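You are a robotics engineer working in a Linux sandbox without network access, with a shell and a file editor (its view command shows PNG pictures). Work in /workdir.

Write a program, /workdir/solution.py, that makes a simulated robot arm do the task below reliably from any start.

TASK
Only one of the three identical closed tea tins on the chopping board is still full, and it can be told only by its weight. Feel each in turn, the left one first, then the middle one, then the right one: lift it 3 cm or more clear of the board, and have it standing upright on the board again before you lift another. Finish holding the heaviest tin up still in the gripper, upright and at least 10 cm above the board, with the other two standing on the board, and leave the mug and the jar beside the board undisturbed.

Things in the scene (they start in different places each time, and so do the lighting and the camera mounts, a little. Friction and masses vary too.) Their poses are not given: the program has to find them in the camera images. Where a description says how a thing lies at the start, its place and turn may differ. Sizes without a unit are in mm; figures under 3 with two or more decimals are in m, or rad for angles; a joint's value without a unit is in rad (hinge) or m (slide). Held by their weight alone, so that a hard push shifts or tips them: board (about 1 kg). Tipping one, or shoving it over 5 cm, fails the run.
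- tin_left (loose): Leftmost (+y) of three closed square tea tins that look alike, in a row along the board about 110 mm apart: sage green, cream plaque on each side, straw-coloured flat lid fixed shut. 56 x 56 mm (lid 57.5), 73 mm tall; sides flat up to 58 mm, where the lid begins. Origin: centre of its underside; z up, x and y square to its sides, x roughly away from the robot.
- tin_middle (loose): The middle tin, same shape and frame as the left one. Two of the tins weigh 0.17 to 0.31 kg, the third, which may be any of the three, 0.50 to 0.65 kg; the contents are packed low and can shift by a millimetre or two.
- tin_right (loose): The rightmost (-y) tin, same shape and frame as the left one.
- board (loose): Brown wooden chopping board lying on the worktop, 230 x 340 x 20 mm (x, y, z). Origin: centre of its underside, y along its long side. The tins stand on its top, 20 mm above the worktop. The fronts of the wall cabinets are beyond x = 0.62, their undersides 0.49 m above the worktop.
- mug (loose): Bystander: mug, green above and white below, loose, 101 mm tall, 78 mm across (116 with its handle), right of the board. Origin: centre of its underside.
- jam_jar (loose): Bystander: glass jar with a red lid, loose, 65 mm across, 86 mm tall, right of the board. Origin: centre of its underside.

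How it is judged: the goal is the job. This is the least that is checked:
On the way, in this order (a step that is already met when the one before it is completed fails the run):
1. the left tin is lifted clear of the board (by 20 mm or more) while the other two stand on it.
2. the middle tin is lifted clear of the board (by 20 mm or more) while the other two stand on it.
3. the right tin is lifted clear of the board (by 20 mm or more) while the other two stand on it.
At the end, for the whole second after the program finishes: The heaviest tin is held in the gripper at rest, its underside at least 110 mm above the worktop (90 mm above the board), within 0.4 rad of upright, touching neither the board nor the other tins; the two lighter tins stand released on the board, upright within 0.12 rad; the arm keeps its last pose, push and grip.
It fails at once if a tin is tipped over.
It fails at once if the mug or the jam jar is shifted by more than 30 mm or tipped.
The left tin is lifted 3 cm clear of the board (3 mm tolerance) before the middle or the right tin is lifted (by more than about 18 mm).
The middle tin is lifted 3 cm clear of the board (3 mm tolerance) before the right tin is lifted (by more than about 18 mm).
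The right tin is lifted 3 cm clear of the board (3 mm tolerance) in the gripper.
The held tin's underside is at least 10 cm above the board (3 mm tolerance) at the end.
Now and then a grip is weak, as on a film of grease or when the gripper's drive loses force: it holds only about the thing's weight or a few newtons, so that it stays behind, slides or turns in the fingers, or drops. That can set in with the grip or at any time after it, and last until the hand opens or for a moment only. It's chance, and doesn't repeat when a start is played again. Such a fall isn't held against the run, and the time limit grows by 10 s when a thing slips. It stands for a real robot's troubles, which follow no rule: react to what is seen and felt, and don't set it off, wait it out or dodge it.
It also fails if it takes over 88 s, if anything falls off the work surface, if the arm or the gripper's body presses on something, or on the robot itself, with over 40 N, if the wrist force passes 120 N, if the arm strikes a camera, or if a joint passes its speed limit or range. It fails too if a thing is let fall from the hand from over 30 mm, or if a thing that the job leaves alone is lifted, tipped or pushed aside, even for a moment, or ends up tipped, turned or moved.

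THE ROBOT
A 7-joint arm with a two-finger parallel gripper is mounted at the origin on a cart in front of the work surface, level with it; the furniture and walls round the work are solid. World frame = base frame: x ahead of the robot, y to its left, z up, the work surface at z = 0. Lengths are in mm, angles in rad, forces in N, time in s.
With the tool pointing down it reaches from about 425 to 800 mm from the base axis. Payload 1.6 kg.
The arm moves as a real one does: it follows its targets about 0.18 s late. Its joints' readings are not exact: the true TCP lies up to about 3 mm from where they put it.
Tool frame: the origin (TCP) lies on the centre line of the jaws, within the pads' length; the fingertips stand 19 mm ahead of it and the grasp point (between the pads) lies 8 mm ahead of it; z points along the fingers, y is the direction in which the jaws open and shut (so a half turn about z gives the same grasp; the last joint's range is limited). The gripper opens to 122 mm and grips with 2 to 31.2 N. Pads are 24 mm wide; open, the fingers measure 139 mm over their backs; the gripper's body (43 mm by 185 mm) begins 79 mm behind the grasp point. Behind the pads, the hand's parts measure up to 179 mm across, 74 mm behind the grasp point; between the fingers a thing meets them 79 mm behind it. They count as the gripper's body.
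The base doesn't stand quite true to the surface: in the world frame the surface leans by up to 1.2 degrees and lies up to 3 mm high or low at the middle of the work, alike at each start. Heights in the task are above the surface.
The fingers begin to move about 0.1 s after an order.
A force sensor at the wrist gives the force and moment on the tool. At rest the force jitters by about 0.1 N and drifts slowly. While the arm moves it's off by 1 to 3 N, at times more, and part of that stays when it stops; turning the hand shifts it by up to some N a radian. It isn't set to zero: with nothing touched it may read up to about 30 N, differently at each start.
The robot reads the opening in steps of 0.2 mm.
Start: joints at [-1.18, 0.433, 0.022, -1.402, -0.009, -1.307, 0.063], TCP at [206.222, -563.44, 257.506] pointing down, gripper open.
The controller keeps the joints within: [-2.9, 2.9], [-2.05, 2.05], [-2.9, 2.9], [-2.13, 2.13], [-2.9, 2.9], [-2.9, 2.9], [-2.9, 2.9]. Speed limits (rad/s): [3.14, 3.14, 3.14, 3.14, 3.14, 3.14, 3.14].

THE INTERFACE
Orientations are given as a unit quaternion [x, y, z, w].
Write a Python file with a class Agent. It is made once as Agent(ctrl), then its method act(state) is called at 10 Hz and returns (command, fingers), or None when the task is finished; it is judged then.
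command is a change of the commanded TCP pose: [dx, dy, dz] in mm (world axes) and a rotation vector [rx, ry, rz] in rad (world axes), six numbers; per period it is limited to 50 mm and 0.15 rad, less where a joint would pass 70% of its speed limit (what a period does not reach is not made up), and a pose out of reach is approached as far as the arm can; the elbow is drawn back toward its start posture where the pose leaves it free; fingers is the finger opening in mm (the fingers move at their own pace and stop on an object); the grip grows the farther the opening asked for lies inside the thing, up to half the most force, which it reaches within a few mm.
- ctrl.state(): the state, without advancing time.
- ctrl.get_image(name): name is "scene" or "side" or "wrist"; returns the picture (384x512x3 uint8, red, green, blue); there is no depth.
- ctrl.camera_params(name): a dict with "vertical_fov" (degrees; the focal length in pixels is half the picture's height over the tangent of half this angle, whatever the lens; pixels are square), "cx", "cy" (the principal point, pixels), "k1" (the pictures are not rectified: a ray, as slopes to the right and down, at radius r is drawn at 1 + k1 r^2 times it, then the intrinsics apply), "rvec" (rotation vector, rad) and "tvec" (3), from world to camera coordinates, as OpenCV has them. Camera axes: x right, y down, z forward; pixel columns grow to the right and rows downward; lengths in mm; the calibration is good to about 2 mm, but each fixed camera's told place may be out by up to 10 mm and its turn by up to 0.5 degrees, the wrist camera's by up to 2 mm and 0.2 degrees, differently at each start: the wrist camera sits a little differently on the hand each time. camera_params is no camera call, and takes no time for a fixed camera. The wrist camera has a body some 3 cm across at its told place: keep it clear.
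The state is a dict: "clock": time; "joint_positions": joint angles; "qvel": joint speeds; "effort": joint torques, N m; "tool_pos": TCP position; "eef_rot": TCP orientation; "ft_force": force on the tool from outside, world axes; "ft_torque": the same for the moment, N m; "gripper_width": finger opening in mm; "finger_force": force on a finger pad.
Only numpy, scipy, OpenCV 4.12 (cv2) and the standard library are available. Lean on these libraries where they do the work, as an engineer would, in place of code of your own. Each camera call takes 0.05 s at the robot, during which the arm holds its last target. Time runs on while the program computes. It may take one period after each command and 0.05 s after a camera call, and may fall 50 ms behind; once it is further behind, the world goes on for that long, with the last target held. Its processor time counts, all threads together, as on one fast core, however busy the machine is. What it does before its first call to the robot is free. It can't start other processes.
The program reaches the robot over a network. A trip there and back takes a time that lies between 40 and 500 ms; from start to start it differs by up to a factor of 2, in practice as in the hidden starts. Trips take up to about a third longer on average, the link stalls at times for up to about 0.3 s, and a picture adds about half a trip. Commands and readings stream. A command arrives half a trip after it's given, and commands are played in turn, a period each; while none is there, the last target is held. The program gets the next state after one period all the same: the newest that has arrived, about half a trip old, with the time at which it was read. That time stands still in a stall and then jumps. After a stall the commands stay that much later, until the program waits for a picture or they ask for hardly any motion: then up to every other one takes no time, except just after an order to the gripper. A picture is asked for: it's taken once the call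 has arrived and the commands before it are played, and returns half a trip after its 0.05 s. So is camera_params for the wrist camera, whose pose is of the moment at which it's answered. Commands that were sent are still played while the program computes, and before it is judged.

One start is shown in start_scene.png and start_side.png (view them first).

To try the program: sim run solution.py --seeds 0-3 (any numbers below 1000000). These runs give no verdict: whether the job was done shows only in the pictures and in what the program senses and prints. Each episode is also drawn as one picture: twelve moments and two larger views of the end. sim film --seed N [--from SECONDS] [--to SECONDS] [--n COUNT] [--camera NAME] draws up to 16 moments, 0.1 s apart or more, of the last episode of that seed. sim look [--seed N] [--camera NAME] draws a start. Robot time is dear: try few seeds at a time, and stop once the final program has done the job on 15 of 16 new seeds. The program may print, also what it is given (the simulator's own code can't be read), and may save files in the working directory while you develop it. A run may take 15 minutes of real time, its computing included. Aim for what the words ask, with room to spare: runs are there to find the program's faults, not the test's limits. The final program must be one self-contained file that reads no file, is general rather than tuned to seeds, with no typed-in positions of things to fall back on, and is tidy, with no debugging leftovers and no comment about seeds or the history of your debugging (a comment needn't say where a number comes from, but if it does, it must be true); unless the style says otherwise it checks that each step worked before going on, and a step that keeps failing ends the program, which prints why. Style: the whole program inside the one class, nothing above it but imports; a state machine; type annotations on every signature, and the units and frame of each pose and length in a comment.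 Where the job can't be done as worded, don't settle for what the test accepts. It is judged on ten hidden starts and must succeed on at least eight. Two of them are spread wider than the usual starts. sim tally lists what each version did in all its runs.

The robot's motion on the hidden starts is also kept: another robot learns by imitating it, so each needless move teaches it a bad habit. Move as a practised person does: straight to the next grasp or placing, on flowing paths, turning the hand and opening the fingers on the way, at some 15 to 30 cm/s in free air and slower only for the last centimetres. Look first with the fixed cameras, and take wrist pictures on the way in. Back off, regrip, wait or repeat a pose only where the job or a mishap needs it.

View /workdir/start_scene.png

View /workdir/start_side.png

```bash
cd /workdir; ls -la; sim --help; sim run --help; sim look --help; sim film --help; nproc; python3 -V
```

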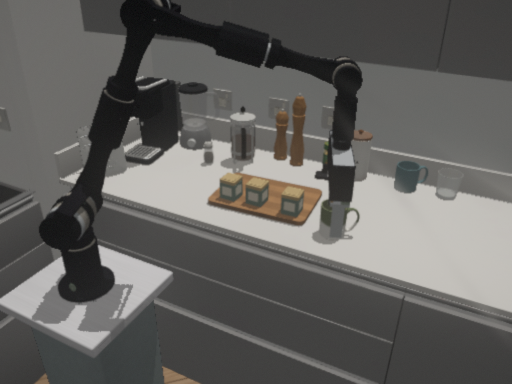

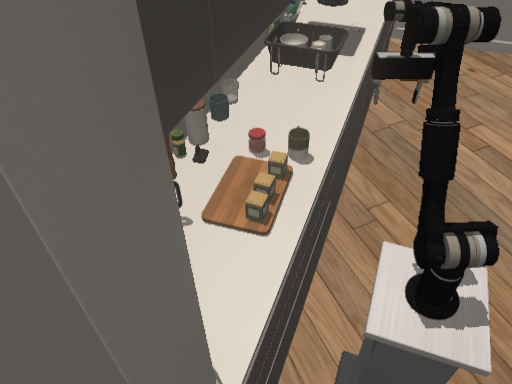

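```text
total 496
drwxr-xr-x  3 agent agent   4096 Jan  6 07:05 .
drwxr-xr-x 23 root  root    4096 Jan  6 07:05 ..
drwxr-xr-x  2 agent agent   4096 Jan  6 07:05 pics
-rw-r--r--  1 agent agent 234967 Jan  1  1970 start_scene.png
-rw-r--r--  1 agent agent 257068 Jan  1  1970 start_side.png
usage: sim [-h] {run,look,film,tally} ...

positional arguments:
  {run,look,film,tally}

options:
  -h, --help            show this help message and exit
usage: sim run [-h] [--seeds SEEDS] [--film] program

positional arguments:
  program

options:
  -h, --help     show this help message and exit
  --seeds SEEDS
  --film
usage: sim look [-h] [--seed SEED] [--camera CAMERA]

options:
  -h, --help       show this help message and exit
  --seed SEED
  --camera CAMERA
usage: sim film [-h] [--seed SEED] [--from START] [--to STOP] [--n N]
                [--camera CAMERA]

options:
  -h, --help       show this help message and exit
  --seed SEED
  --from START
  --to STOP
  --n N
  --camera CAMERA
4
Python 3.13.15
```

```bash
cd /workdir; mkdir -p dev; cat > probe.py <<'E'
import numpy as np, cv2, pickle, time, os
class Agent:
    def __init__(s, ctrl):
        s.c=ctrl; s.n=0
    def act(s, st):
        c=s.c
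        d={'st':st}
        print(st)
        for n in ['scene','side','wrist']:
            d[n]=(c.get_image(n), c.camera_params(n)); print(n,d[n][1], c.state()['clock'])
        k=len([f for f in os.listdir('/workdir/dev') if f.startswith('p0_')])
        pickle.dump(d,open(f'/workdir/dev/p0_{k}.pkl','wb'))
        return None
E
sim run probe.py --seeds 0-7; ls dev pics
```

```text
seed 0: ran (2.7 s)
  peaks (forces smoothed over 0.04 s; joint_speed as a share of its limit): {'wrist_N': 0.81, 'joint_speed': 0.01}
  printed:
    {'clock': 0.0, 'joint_positions': array([-1.17504752,  0.43309658,  0.02610647, -1.40205289, -0.00328238,
           -1.3039815 ,  0.06407062]), 'qvel': array([ 0.00320624, -0.00139284, -0.00588003,  0.00188024, -0.02205706,
            0.00320566,  0.00144228]), 'effort': array([-4.71950980e-01, -2.57881067e+01, -1.08796082e+00,  1.07210580e+01,
           -3.73154205e-01, -1.85852554e-01,  1.33488023e-02]), 'tool_pos': array([ 212.79167872, -561.88035595,  256.99540472]), 'eef_rot': array([ 0.82119227, -0.57063684,  0.00312515, -0.00266119]), 'ft_force': array([ 2.27978801,  4.21056229, -7.04177125]), 'ft_torque': array([ 0.13634432, -0.00827667,  0.03796955]), 'finger_force': 0.0, 'gripper_width': 121.983}
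    scene {'vertical_fov': 45.70337727500547, 'cx': 255.9307171151518, 'cy': 186.1514409053906, 'k1': -0.04381886805496438, 'rvec': array([ 1.79351342, -1.14924296,  0.64558628]), 'tvec': array([-421.78664898,  240.28779903, 1132.47917083])} 0.2667
    side {'vertical_fov': 51.502320957268836, 'cx': 255.54331155908352, 'cy': 188.11355712961466, 'k1': -0.02614742882533891, 'rvec': array([ 0.46066083, -2.71835469,  1.15045392]), 'tvec': array([ 450.11535179,  280.90495975, 1079.27296204])} 0.6667
    wrist {'vertical_fov': 50.29908875205537, 'cx': 257.57092861184714, 'cy': 186.77253123855292, 'k1': -0.12675568295019696, 'rvec': array([-0.54495747,  3.02712738,  0.40137833]), 'tvec': array([  7.41471575, 546.13523669, 550.47220032])} 1.3
seed 1: ran (2.46 s)
  peaks (forces smoothed over 0.04 s; joint_speed as a share of its limit): {'wrist_N': 0.81, 'joint_speed': 0.01}
  printed:
    {'clock': 0.0, 'joint_positions': array([-1.17504628,  0.43309772,  0.02610473, -1.40205413, -0.00328202,
           -1.3039782 ,  0.06406815]), 'qvel': array([ 0.00344825, -0.00077823, -0.0027226 ,  0.00331194, -0.02184932,
            0.00194946,  0.00191641]), 'effort': array([-4.70582518e-01, -2.57779240e+01, -1.08306564e+00,  1.07331793e+01,
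           -3.64083622e-01, -1.81941700e-01,  1.31893693e-02]), 'tool_pos': array([ 212.79179215, -561.88074668,  256.99428589]), 'eef_rot': array([ 0.82119285, -0.570636  ,  0.00312544, -0.0026608 ]), 'ft_force': array([ 0.57972686, -4.13610822, -1.81910915]), 'ft_torque': array([ 0.01134112, -0.00618295,  0.00659053]), 'finger_force': 0.0, 'gripper_width': 121.983}
    scene {'vertical_fov': 45.70337727500547, 'cx': 255.9307171151518, 'cy': 186.1514409053906, 'k1': -0.04381886805496438, 'rvec': array([ 1.80975464, -1.11887892,  0.66486585]), 'tvec': array([-417.67821877,  244.71820947, 1109.52308665])} 0.225
    side {'vertical_fov': 51.502320957268836, 'cx': 255.54331155908352, 'cy': 188.11355712961466, 'k1': -0.02614742882533891, 'rvec': array([ 0.43754251, -2.74101105,  1.14174479]), 'tvec': array([ 451.93003858,  280.64292689, 1106.12050976])} 0.55
    wrist {'vertical_fov': 50.29908875205537, 'cx': 257.57092861184714, 'cy': 186.77253123855292, 'k1': -0.12675568295019696, 'rvec': array([-0.54486978,  3.02711759,  0.40135799]), 'tvec': array([  7.39832189, 546.13668811, 550.47168111])} 1.075
seed 2: ran (2.19 s)
  peaks (forces smoothed over 0.04 s; joint_speed as a share of its limit): {'wrist_N': 0.81, 'joint_speed': 0.01}
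  printed:
    {'clock': 0.0, 'joint_positions': array([-1.1750446 ,  0.43309777,  0.02610553, -1.40205301, -0.00328338,
           -1.3039772 ,  0.06406899]), 'qvel': array([ 0.00589284, -0.00011792, -0.00351766,  0.00067374, -0.02205361,
            0.00110503,  0.00140484]), 'effort': array([-4.72134679e-01, -2.57872705e+01, -1.09828443e+00,  1.07209469e+01,
           -3.70364557e-01, -1.85161471e-01,  2.33464804e-03]), 'tool_pos': array([ 212.79310092, -561.88111835,  256.99471564]), 'eef_rot': array([ 0.8211934 , -0.57063522,  0.00312608, -0.00265985]), 'ft_force': array([-0.17198436, -1.47576267, -6.07554022]), 'ft_torque': array([ 0.03579565, -0.08893778,  0.01969921]), 'finger_force': 0.0, 'gripper_width': 121.983}
    scene {'vertical_fov': 45.70337727500547, 'cx': 255.9307171151518, 'cy': 186.1514409053906, 'k1': -0.04381886805496438, 'rvec': array([ 1.81765638, -1.11999649,  0.66635199]), 'tvec': array([-424.95715024,  226.9423196 , 1138.20127646])} 0.25
    side {'vertical_fov': 51.502320957268836, 'cx': 255.54331155908352, 'cy': 188.11355712961466, 'k1': -0.02614742882533891, 'rvec': array([ 0.45742456, -2.71855191,  1.12030114]), 'tvec': array([ 489.21487056,  277.43097247, 1086.88765356])} 0.45
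    wrist {'vertical_fov': 50.29908875205537, 'cx': 257.57092861184714, 'cy': 186.77253123855292, 'k1': -0.12675568295019696, 'rvec': array([-0.54552851,  3.02719565,  0.40145023]), 'tvec': array([  7.51395256, 546.14992078, 550.46018987])} 0.8333
seed 3: ran (2.56 s)
  peaks (forces smoothed over 0.04 s; joint_speed as a share of its limit): {'wrist_N': 0.81, 'joint_speed': 0.01}
  printed:
    {'clock': 0.0, 'joint_positions': array([-1.17504581,  0.43309754,  0.02610429, -1.40205315, -0.00328035,
           -1.30397886,  0.06406938]), 'qvel': array([ 0.00502898,  0.0002087 , -0.00483603,  0.00105906, -0.0228554 ,
           -0.0003137 ,  0.00118903]), 'effort': array([-4.61796627e-01, -2.57829222e+01, -1.09296818e+00,  1.07116476e+01,
           -3.70629287e-01, -1.79251201e-01,  1.53145335e-02]), 'tool_pos': array([ 212.792319  , -561.88067452,  256.99474288]), 'eef_rot': array([ 0.82119239, -0.57063666,  0.00312602, -0.00266128]), 'ft_force': array([2.02451747, 0.0765504 , 0.35448422]), 'ft_torque': array([-0.00343737, -0.02845033,  0.0133852 ]), 'finger_force': 0.0, 'gripper_width': 121.983}
    scene {'vertical_fov': 45.70337727500547, 'cx': 255.9307171151518, 'cy': 186.1514409053906, 'k1': -0.04381886805496438, 'rvec': array([ 1.83982037, -1.0808512 ,  0.67832521]), 'tvec': array([-414.8604937 ,  227.65653937, 1130.59273727])} 0.25
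    side {'vertical_fov': 51.502320957268836, 'cx': 255.54331155908352, 'cy': 188.11355712961466, 'k1': -0.02614742882533891, 'rvec': array([ 0.54896777, -2.71778257,  1.13655884]), 'tvec': array([ 451.27212963,  301.99948599, 1088.83643224])} 0.5917
    wrist {'vertical_fov': 50.29908875205537, 'cx': 257.57092861184714, 'cy': 186.77253123855292, 'k1': -0.12675568295019696, 'rvec': array([-0.54558793,  3.02722667,  0.40150257]), 'tvec': array([  7.55887263, 546.14157936, 550.45815698])} 1.1667
seed 4: ran (2.17 s)
  peaks (forces smoothed over 0.04 s; joint_speed as a share of its limit): {'wrist_N': 0.81, 'joint_speed': 0.01}
  printed:
    {'clock': 0.0, 'joint_positions': array([-1.17504598,  0.43309778,  0.02610518, -1.40205215, -0.00328176,
           -1.30397894,  0.06406667]), 'qvel': array([ 0.0043827 , -0.00144235, -0.00526921,  0.00227055, -0.02222068,
            0.00036175,  0.00118473]), 'effort': array([-4.68480455e-01, -2.57955114e+01, -1.09668925e+00,  1.07228143e+01,
           -3.75261505e-01, -1.71756209e-01, -1.32099514e-04]), 'tool_pos': array([ 212.79247561, -561.88111636,  256.99500653]), 'eef_rot': array([ 0.82119345, -0.57063514,  0.00312606, -0.00266068]), 'ft_force': array([-5.1346138 , -0.50649053, -1.50885942]), 'ft_torque': array([-0.01923762,  0.13841288,  0.04446938]), 'finger_force': 0.0, 'gripper_width': 121.983}
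    scene {'vertical_fov': 45.70337727500547, 'cx': 255.9307171151518, 'cy': 186.1514409053906, 'k1': -0.04381886805496438, 'rvec': array([ 1.83434908, -1.13218753,  0.66468615]), 'tvec': array([-419.97254993,  233.65633103, 1127.9443537 ])} 0.1917
    side {'vertical_fov': 51.502320957268836, 'cx': 255.54331155908352, 'cy': 188.11355712961466, 'k1': -0.02614742882533891, 'rvec': array([ 0.53052368, -2.71460916,  1.1582213 ]), 'tvec': array([ 451.80891986,  318.9491331 , 1093.91981601])} 0.4333
    wrist {'vertical_fov': 50.29908875205537, 'cx': 257.57092861184714, 'cy': 186.77253123855292, 'k1': -0.12675568295019696, 'rvec': array([-0.54568127,  3.02728256,  0.40148464]), 'tvec': array([  7.61035213, 546.15720665, 550.45362048])} 0.8
seed 5: ran (2.67 s)
  peaks (forces smoothed over 0.04 s; joint_speed as a share of its limit): {'wrist_N': 0.81, 'joint_speed': 0.01}
  printed:
    {'clock': 0.0, 'joint_positions': array([-1.17504571,  0.43309645,  0.02610486, -1.40205505, -0.00328153,
           -1.30398051,  0.0640663 ]), 'qvel': array([ 0.00404946, -0.00217443, -0.00400618,  0.00185445, -0.02212592,
           -0.00139401,  0.00022522]), 'effort': array([-4.64233294e-01, -2.57979846e+01, -1.08735668e+00,  1.07069606e+01,
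           -3.77098989e-01, -1.87690318e-01,  1.75041910e-02]), 'tool_pos': array([ 212.79185735, -561.8795535 ,  256.99466651]), 'eef_rot': array([ 0.82119355, -0.57063501,  0.00312473, -0.00266152]), 'ft_force': array([ 0.89230053, -4.92655204, -0.98904123]), 'ft_torque': array([-0.33479049, -0.0296687 , -0.14484681]), 'finger_force': 0.0, 'gripper_width': 121.983}
    scene {'vertical_fov': 45.70337727500547, 'cx': 255.9307171151518, 'cy': 186.1514409053906, 'k1': -0.04381886805496438, 'rvec': array([ 1.79177487, -1.12579097,  0.67152711]), 'tvec': array([-409.6966677 ,  261.17407021, 1106.7433934 ])} 0.4333
    side {'vertical_fov': 51.502320957268836, 'cx': 255.54331155908352, 'cy': 188.11355712961466, 'k1': -0.02614742882533891, 'rvec': array([ 0.43327395, -2.74133524,  1.11274118]), 'tvec': array([ 471.5108997 ,  260.01746401, 1087.59633848])} 0.75
    wrist {'vertical_fov': 50.29908875205537, 'cx': 257.57092861184714, 'cy': 186.77253123855292, 'k1': -0.12675568295019696, 'rvec': array([-0.54495747,  3.02712738,  0.40137833]), 'tvec': array([  7.41131074, 546.13710109, 550.4716865 ])} 1.2667
seed 6: ran (2.22 s)
  peaks (forces smoothed over 0.04 s; joint_speed as a share of its limit): {'wrist_N': 0.81, 'joint_speed': 0.01}
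  printed:
    {'clock': 0.0, 'joint_positions': array([-1.17504763,  0.43309625,  0.02610481, -1.40205368, -0.00328379,
           -1.30397741,  0.06406845]), 'qvel': array([ 0.00497029, -0.00157191, -0.00503755,  0.00239296, -0.02251857,
            0.00026064,  0.00134146]), 'effort': array([-4.59845067e-01, -2.57784517e+01, -1.08752625e+00,  1.07228847e+01,
           -3.81598446e-01, -1.79941976e-01,  6.08003621e-03]), 'tool_pos': array([ 212.79076077, -561.88153458,  256.99539983]), 'eef_rot': array([ 0.82119253, -0.57063647,  0.00312616, -0.00265936]), 'ft_force': array([-2.12722232,  5.65753863,  0.6156337 ]), 'ft_torque': array([ 0.1781859 ,  0.08513308, -0.16572892]), 'finger_force': 0.0, 'gripper_width': 121.983}
    scene {'vertical_fov': 45.70337727500547, 'cx': 255.9307171151518, 'cy': 186.1514409053906, 'k1': -0.04381886805496438, 'rvec': array([ 1.80324446, -1.13749753,  0.6560736 ]), 'tvec': array([-406.8300609 ,  270.46916717, 1116.92723978])} 0.175
    side {'vertical_fov': 51.502320957268836, 'cx': 255.54331155908352, 'cy': 188.11355712961466, 'k1': -0.02614742882533891, 'rvec': array([ 0.49636188, -2.72801443,  1.11154411]), 'tvec': array([ 459.71852721,  279.67863958, 1099.26250976])} 0.4583
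    wrist {'vertical_fov': 50.29908875205537, 'cx': 257.57092861184714, 'cy': 186.77253123855292, 'k1': -0.12675568295019696, 'rvec': array([-0.54508847,  3.02717034,  0.40144729]), 'tvec': array([  7.47656339, 546.12462377, 550.4714973 ])} 0.85
seed 7: ran (2.37 s)
  peaks (forces smoothed over 0.04 s; joint_speed as a share of its limit): {'wrist_N': 0.81, 'joint_speed': 0.01}
  printed:
    {'clock': 0.0, 'joint_positions': array([-1.17504718,  0.43309782,  0.02610455, -1.40205553, -0.00328175,
           -1.3039801 ,  0.06406839]), 'qvel': array([ 0.00493611, -0.00056217, -0.00315133,  0.00093178, -0.02224556,
            0.00134071,  0.000565  ]), 'effort': array([-4.51057176e-01, -2.57943312e+01, -1.10446159e+00,  1.07323076e+01,
           -3.76010191e-01, -1.96799949e-01,  1.40972061e-02]), 'tool_pos': array([ 212.79081942, -561.87993311,  256.99367817]), 'eef_rot': array([ 0.82119247, -0.57063656,  0.00312403, -0.00266175]), 'ft_force': array([ 1.19972764, -3.96318724,  0.41848678]), 'ft_torque': array([-0.096471  , -0.03022105, -0.03351196]), 'finger_force': 0.0, 'gripper_width': 121.983}
    scene {'vertical_fov': 45.70337727500547, 'cx': 255.9307171151518, 'cy': 186.1514409053906, 'k1': -0.04381886805496438, 'rvec': array([ 1.77849473, -1.13793638,  0.67700844]), 'tvec': array([-425.57439344,  253.19181463, 1125.67491084])} 0.2
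    side {'vertical_fov': 51.502320957268836, 'cx': 255.54331155908352, 'cy': 188.11355712961466, 'k1': -0.02614742882533891, 'rvec': array([ 0.53065211, -2.71278966,  1.15021997]), 'tvec': array([ 445.14452008,  306.3394139 , 1060.74352899])} 0.5333
    wrist {'vertical_fov': 50.29908875205537, 'cx': 257.57092861184714, 'cy': 186.77253123855292, 'k1': -0.12675568295019696, 'rvec': array([-0.54562413,  3.02725763,  0.40149172]), 'tvec': array([  7.58751326, 546.14852837, 550.45506274])} 0.9917
8 run
dev:
p0_0.pkl
p0_1.pkl
p0_2.pkl
p0_3.pkl
p0_4.pkl
p0_5.pkl
p0_6.pkl
p0_7.pkl

pics:
```

```bash
cd /workdir; cat > dev/v.py <<'E'
import pickle,cv2,numpy as np
from scipy.spatial.transform import Rotation as R
rows=[]
for k in range(8):
    d=pickle.load(open(f'dev/p0_{k}.pkl','rb'))
    a=d['scene'][0][140:260,190:380]; b=d['side'][0][115:235,160:350]
    rows.append(cv2.resize(np.hstack([a,b]),None,fx=2.5,fy=2.5,interpolation=cv2.INTER_CUBIC))
    for n in ['scene','side','wrist']:
        p=d[n][1];Rc=R.from_rotvec(p['rvec']).as_matrix();C=-Rc.T@p['tvec']
        if k<2: print(n,C)
    Rt=R.from_quat(d['st']['eef_rot']).as_matrix()
    if k<2:print(Rt.round(3),Rt.T@(C-d['st']['tool_pos']),(Rt.T@Rc.T).round(3))
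cv2.imwrite('dev/a.png',np.hstack([np.vstack(rows[:4]),np.vstack(rows[4:])])[...,::-1])
cv2.imwrite('dev/w.png',d['wrist'][0][...,::-1])
E
python3 dev/v.py; sim look --seed 3
```

View /workdir/dev/a.png

View /workdir/dev/w.png

```text
scene [-606.27671056 -783.97533968  738.51523931]
side [230.77678074 695.51581064 980.11414649]
wrist [ 237.91878275 -626.63384047  389.95807322]
[[ 0.349 -0.937  0.008]
 [-0.937 -0.349  0.001]
 [ 0.002 -0.008 -1.   ]] [  69.72872446   -2.02103521 -132.80545836] [[-0.001 -0.965 -0.261]
 [ 1.    -0.001  0.001]
 [-0.001 -0.261  0.965]]
scene [-582.36251714 -767.30382601  733.13185275]
side [224.54182022 698.07342532 984.26533929]
wrist [ 237.66418222 -626.71771554  389.97401258]
[[ 0.349 -0.937  0.008]
 [-0.937 -0.349  0.001]
 [ 0.002 -0.008 -1.   ]] [  69.71909963   -1.75464816 -132.82411071] [[-0.001 -0.965 -0.261]
 [ 1.    -0.001  0.001]
 [-0.001 -0.261  0.965]]
picture: /workdir/pics/look_1.png
```

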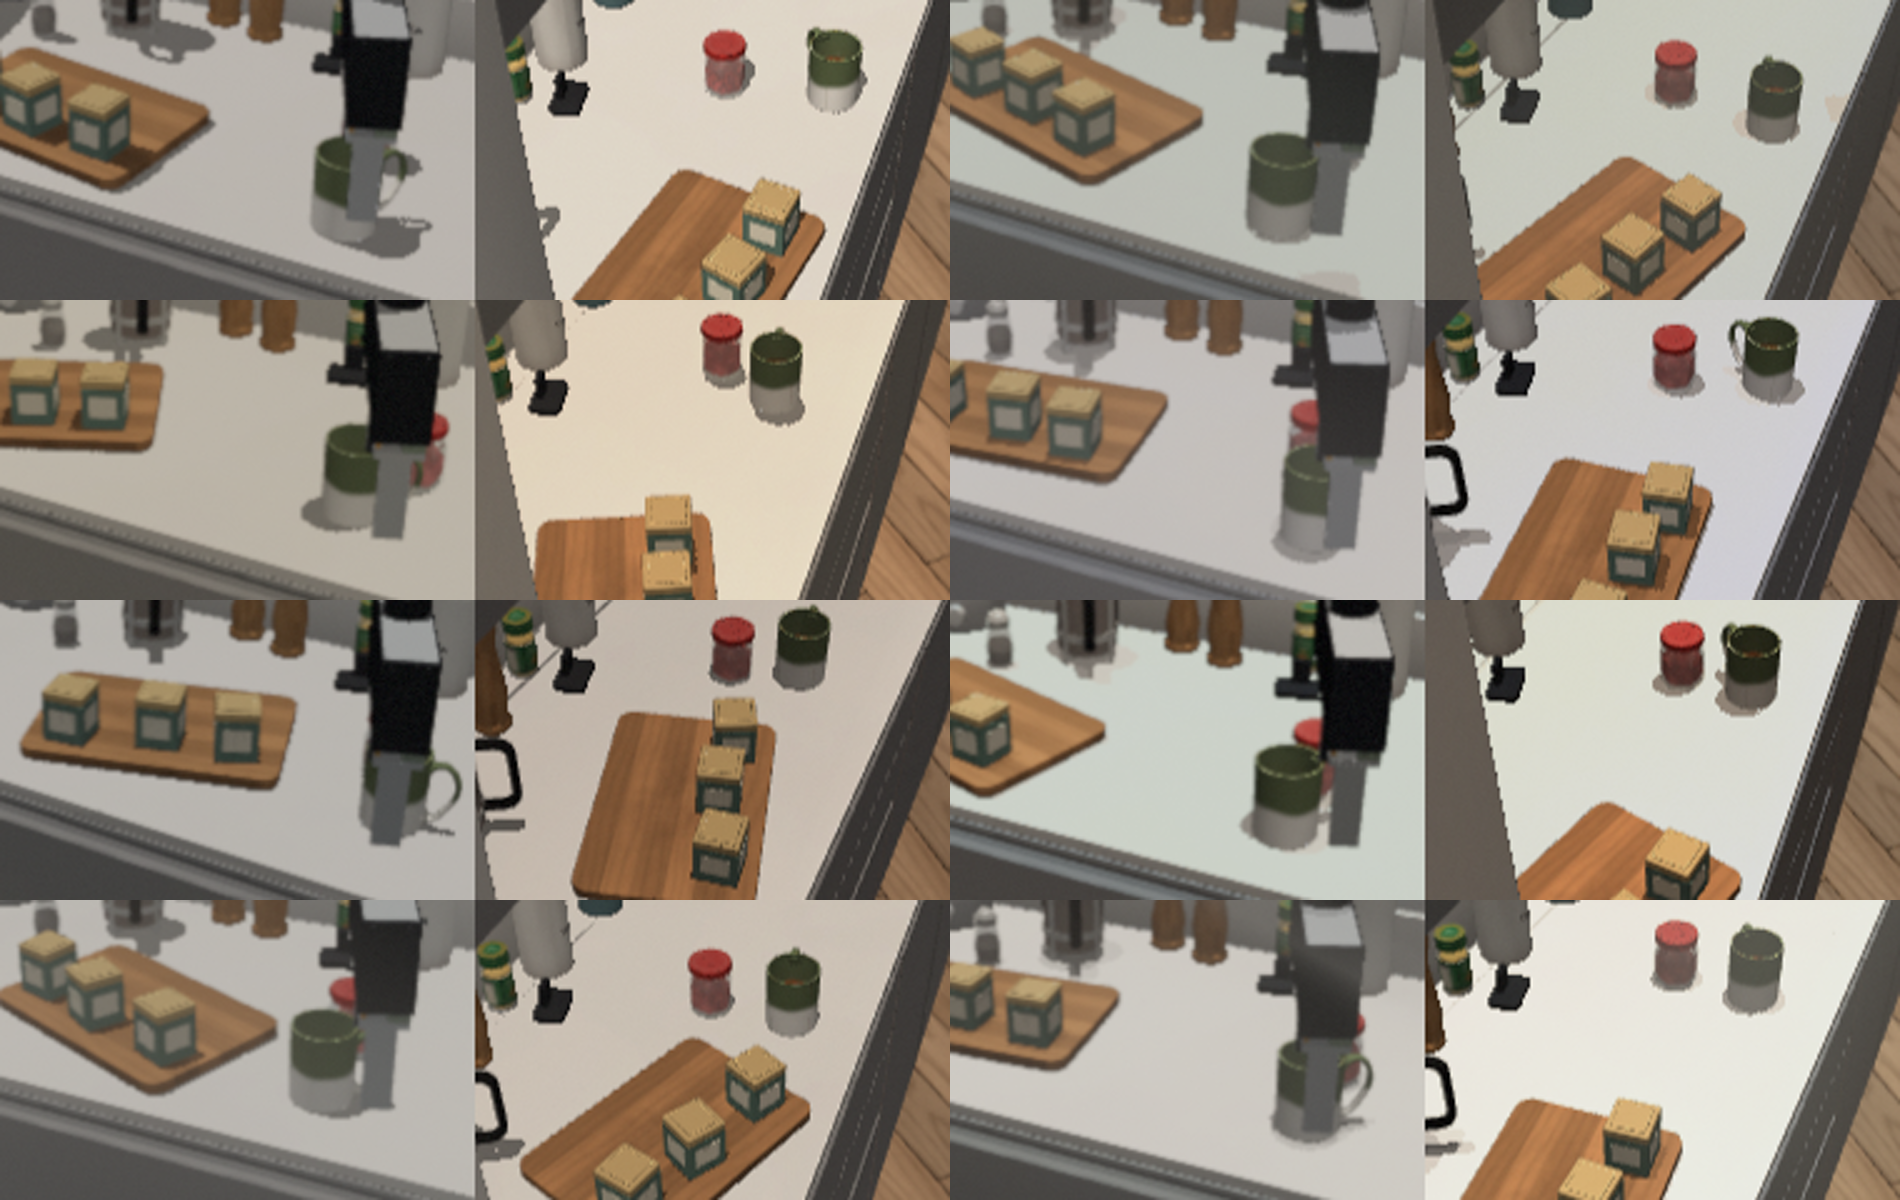

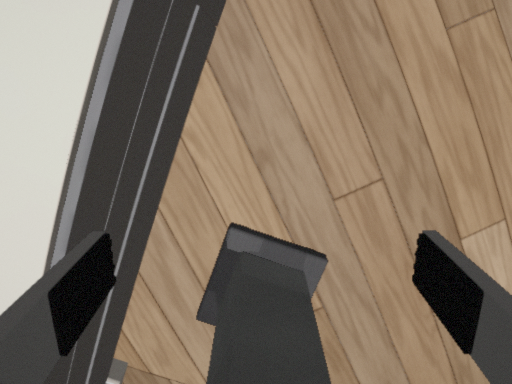

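```bash
cd /workdir; cat > dev/v2.py <<'E'
import pickle,cv2,numpy as np
from scipy.spatial.transform import Rotation as R
def proj(p,P):
    f=192/np.tan(np.radians(p['vertical_fov'])/2)
    Q=P@R.from_rotvec(p['rvec']).as_matrix().T+p['tvec']
    u=Q[...,:2]/Q[...,2:]; u=u*(1+p['k1']*(u**2).sum(-1,keepdims=True))
    return u*f+[p['cx'],p['cy']]
X,Y=np.meshgrid(np.arange(800,330,-2.),np.arange(500,-450,-2.),indexing='ij')
P=np.stack([X,Y,X*0+93],-1)
rows=[]
for k in range(8):
    d=pickle.load(open(f'dev/p0_{k}.pkl','rb'))
    r=[]
    for n in ['scene','side']:
        m=proj(d[n][1],P).astype('f4')
        r.append(cv2.remap(d[n][0],m,None,cv2.INTER_LINEAR))
    rows.append(np.hstack(r))
cv2.imwrite('dev/a.png',np.hstack([np.vstack(rows[:4]),np.vstack(rows[4:])])[...,::-1])
E
python3 dev/v2.py
```

View /workdir/dev/a.png

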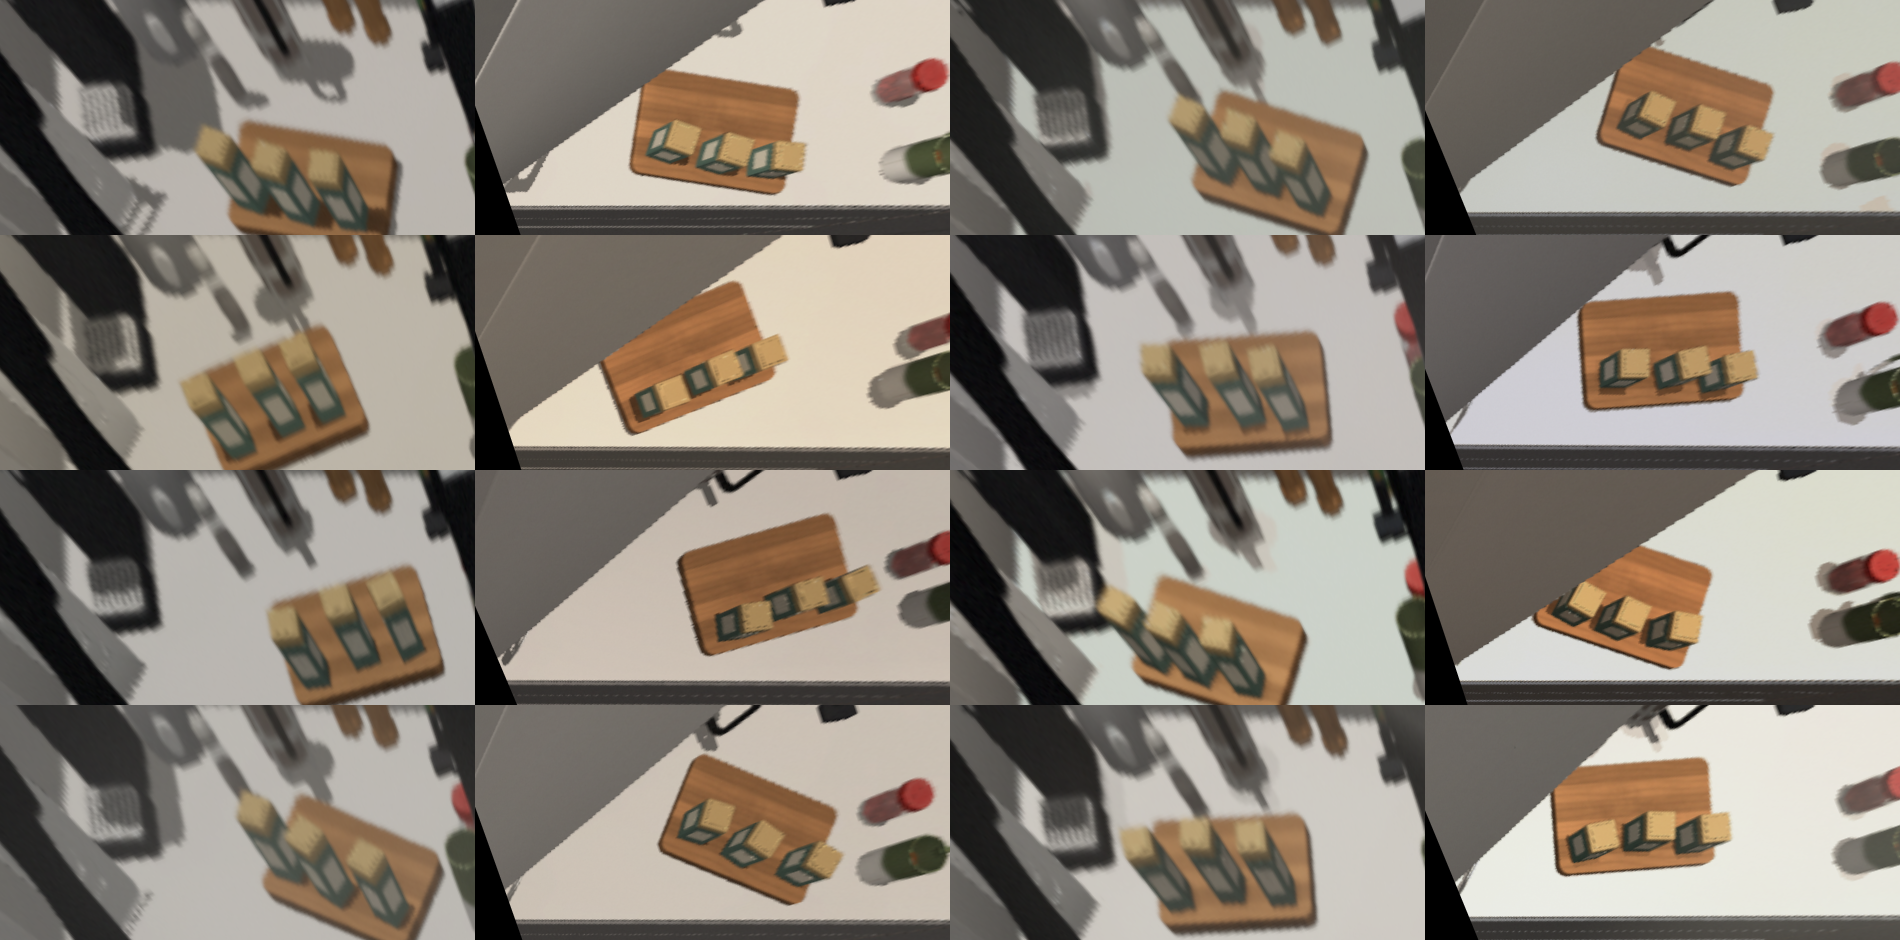

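```bash
cd /workdir; cat > dev/v3.py <<'E'
import pickle,cv2,numpy as np
exec(open('dev/v2.py').read().split('rows=[]')[0])
rows=[]
for k in range(8):
    d=pickle.load(open(f'dev/p0_{k}.pkl','rb'))
    r=[]
    for n in ['scene','side']:
        m=proj(d[n][1],P).astype('f4')
        im=cv2.remap(d[n][0],m,None,cv2.INTER_LINEAR)
        h=cv2.cvtColor(im.astype('f4')/255,cv2.COLOR_RGB2HSV)
        straw=(h[...,0]>32)&(h[...,0]<55)&(h[...,1]>.35)&(h[...,2]>.25)
        green=(h[...,0]>90)&(h[...,0]<200)&(h[...,1]>.15)
        o=im//2;o[straw]=(255,255,0);o[green]=(0,255,0)
        r.append(o)
        nl,lab,st,ce=cv2.connectedComponentsWithStats(cv2.erode(straw.astype('u1'),np.ones((9,9))))
        print(k,n,[(np.round([800-2*ce[i][1],500-2*ce[i][0]]).tolist(),np.median(h[lab==i],0).round(2).tolist()) for i in range(1,nl)])
        b=(h[...,0]<32)&(h[...,1]>.4); print('   board',np.median(h[b],0),np.percentile(h[b][:,0],[5,95]))
    rows.append(np.hstack(r))
cv2.imwrite('dev/a.png',np.hstack([np.vstack(rows[:4]),np.vstack(rows[4:])])[...,::-1])
# wrist joint height
d=pickle.load(open('dev/p0_0.pkl','rb'))
for z in [257,400,500,550,600,650]: print(z,proj(d['scene'][1],np.array([212,-562,z])),proj(d['side'][1],np.array([212,-562,z])))
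cv2.imwrite('dev/w.png',cv2.resize(np.hstack([d['scene'][0],d['side'][0]]),None,fx=1.8,fy=1.8)[...,::-1])
E
python3 dev/v3.py | sed 's/00000[0-9]*//g;s/99999[0-9]*//g'
```

View /workdir/dev/a.png

View /workdir/dev/w.png

```text
0 scene [([503.0, 68.0], [38.439998626708984, 0.4, 0.63]), ([477.0, -41.0], [38.5099983215332, 0.4, 0.63]), ([463.0, -150.0], [38.5099983215332, 0.4, 0.63])]
   board [28.524578   0.5255473  0.5176471] [26.99997711 29.99998283]
0 side [([525.0, 86.0], [35.869998931884766, 0.46, 0.75]), ([501.0, -20.0], [35.869998931884766, 0.46, 0.75]), ([488.0, -125.0], [36.0, 0.46, 0.75])]
   board [26.538446    0.5723269   0.59607846] [ 3.82398391 27.46986771]
1 scene [([559.0, -98.0], [38.029998779296875, 0.43, 0.63]), ([528.0, -9.0], [38.029998779296875, 0.43, 0.66]), ([481.0, 96.0], [37.939998626708984, 0.43, 0.63])]
   board [28.571417    0.5474452   0.52156866] [27.35292625 29.99998474]
1 side [([565.0, -85.0], [34.290000915527344, 0.5, 0.77]), ([534.0, 2.0], [34.54999923706055, 0.5, 0.77]), ([485.0, 108.0], [34.54999923706055, 0.49, 0.79])]
   board [25.794384   0.5961538  0.6117647] [ 9.33333111 26.76921463]
2 scene [([553.0, -271.0], [39.09000015258789, 0.38, 0.63]), ([530.0, -176.0], [39.369998931884766, 0.38, 0.63]), ([489.0, -71.0], [39.369998931884766, 0.38, 0.63])]
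   board [29.090899   0.5140844  0.5176471] [27.77776337 29.99998665]
2 side [([571.0, -266.0], [35.529998779296875, 0.46, 0.64]), ([552.0, -170.0], [35.7, 0.46, 0.64]), ([507.0, -61.0], [35.650001525878906, 0.47, 0.66])]
   board [26.197174    0.57894725  0.5137255 ] [ 5.6249938  27.14284706]
3 scene [([587.0, -10.0], [39.0, 0.36, 0.66]), ([541.0, -108.0], [39.0, 0.36, 0.66]), ([494.0, -229.0], [38.95000076293945, 0.36, 0.66])]
   board [28.49998     0.44604307  0.5529412 ] [26.15382957 29.52379227]
3 side [([578.0, 19.0], [35.7, 0.46, 0.68]), ([532.0, -77.0], [35.68000030517578, 0.46, 0.68]), ([491.0, -193.0], [35.709999084472656, 0.46, 0.68])]
   board [26.582268    0.57031244  0.5411765 ] [ 3.93442538 27.80486488]
4 scene [([567.0, 22.0], [38.709999084472656, 0.37, 0.68]), ([543.0, -79.0], [38.709999084472656, 0.38, 0.68]), ([498.0, -178.0], [38.5099983215332, 0.38, 0.68])]
   board [28.333317    0.47333324  0.57254905] [27.2727108  29.30230713]
4 side [([581.0, 38.0], [34.95000076293945, 0.46, 0.75]), ([556.0, -63.0], [34.66999816894531, 0.46, 0.75]), ([515.0, -156.0], [34.77000045776367, 0.46, 0.75])]
   board [25.882343   0.5426828  0.6      ] [ 5.55127966 26.93876076]
5 scene [([547.0, -36.0], [38.18000030517578, 0.37, 0.68]), ([545.0, 84.0], [38.5099983215332, 0.37, 0.67]), ([537.0, -129.0], [37.849998474121094, 0.37, 0.68])]
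   board [27.540972    0.46153834  0.5647059 ] [ 4.40853665 28.86074638]
5 side [([544.0, -35.0], [35.290000915527344, 0.46, 0.74]), ([543.0, 83.0], [35.16999816894531, 0.46, 0.74]), ([536.0, -127.0], [35.290000915527344, 0.46, 0.74])]
   board [25.94592     0.5724637   0.57254905] [ 2.97029567 26.92306519]
6 scene [([525.0, 166.0], [38.72999954223633, 0.4, 0.75]), ([494.0, 68.0], [38.72999954223633, 0.4, 0.74]), ([469.0, -36.0], [38.72999954223633, 0.4, 0.75])]
   board [28.965504    0.52760726  0.63529414] [25.7142601  29.99998665]
6 side [([542.0, 178.0], [35.88999938964844, 0.49, 0.85]), ([512.0, 87.0], [35.33000183105469, 0.5, 0.85]), ([485.0, -18.0], [35.0, 0.5, 0.83])]
   board [25.128197    0.60759485  0.6627451 ] [ 4.12213755 26.66664391]
7 scene [([536.0, -97.0], [38.77000045776367, 0.37, 0.73]), ([536.0, 9.0], [39.130001068115234, 0.37, 0.70]), ([517.0, 121.0], [39.130001068115234, 0.37, 0.6])]
   board [28.73238    0.4695121  0.6039216] [27.36840439 29.62962151]
7 side [([558.0, 32.0], [36.83000183105469, 0.46, 0.85]), ([554.0, -77.0], [36.25, 0.44, 0.83]), ([538.0, 147.0], [36.599998474121094, 0.46, 0.85])]
   board [26.796106   0.5705881  0.6627451] [25.97937012 27.69229507]
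257 [337.36549703 200.3403702 ] [396.08655328  90.55417522]
400 [343.34278486 137.20365044] [405.62696056  50.25312094]
500 [347.97491799  87.20879723] [413.18646484  18.10631333]
550 [350.44175123  60.17593625] [417.28138507   0.61070102]
600 [353.01344189  31.67231049] [421.60795118 -17.9392584 ]
650 [355.69241553   1.60964165] [426.18400303 -37.63325613]
```

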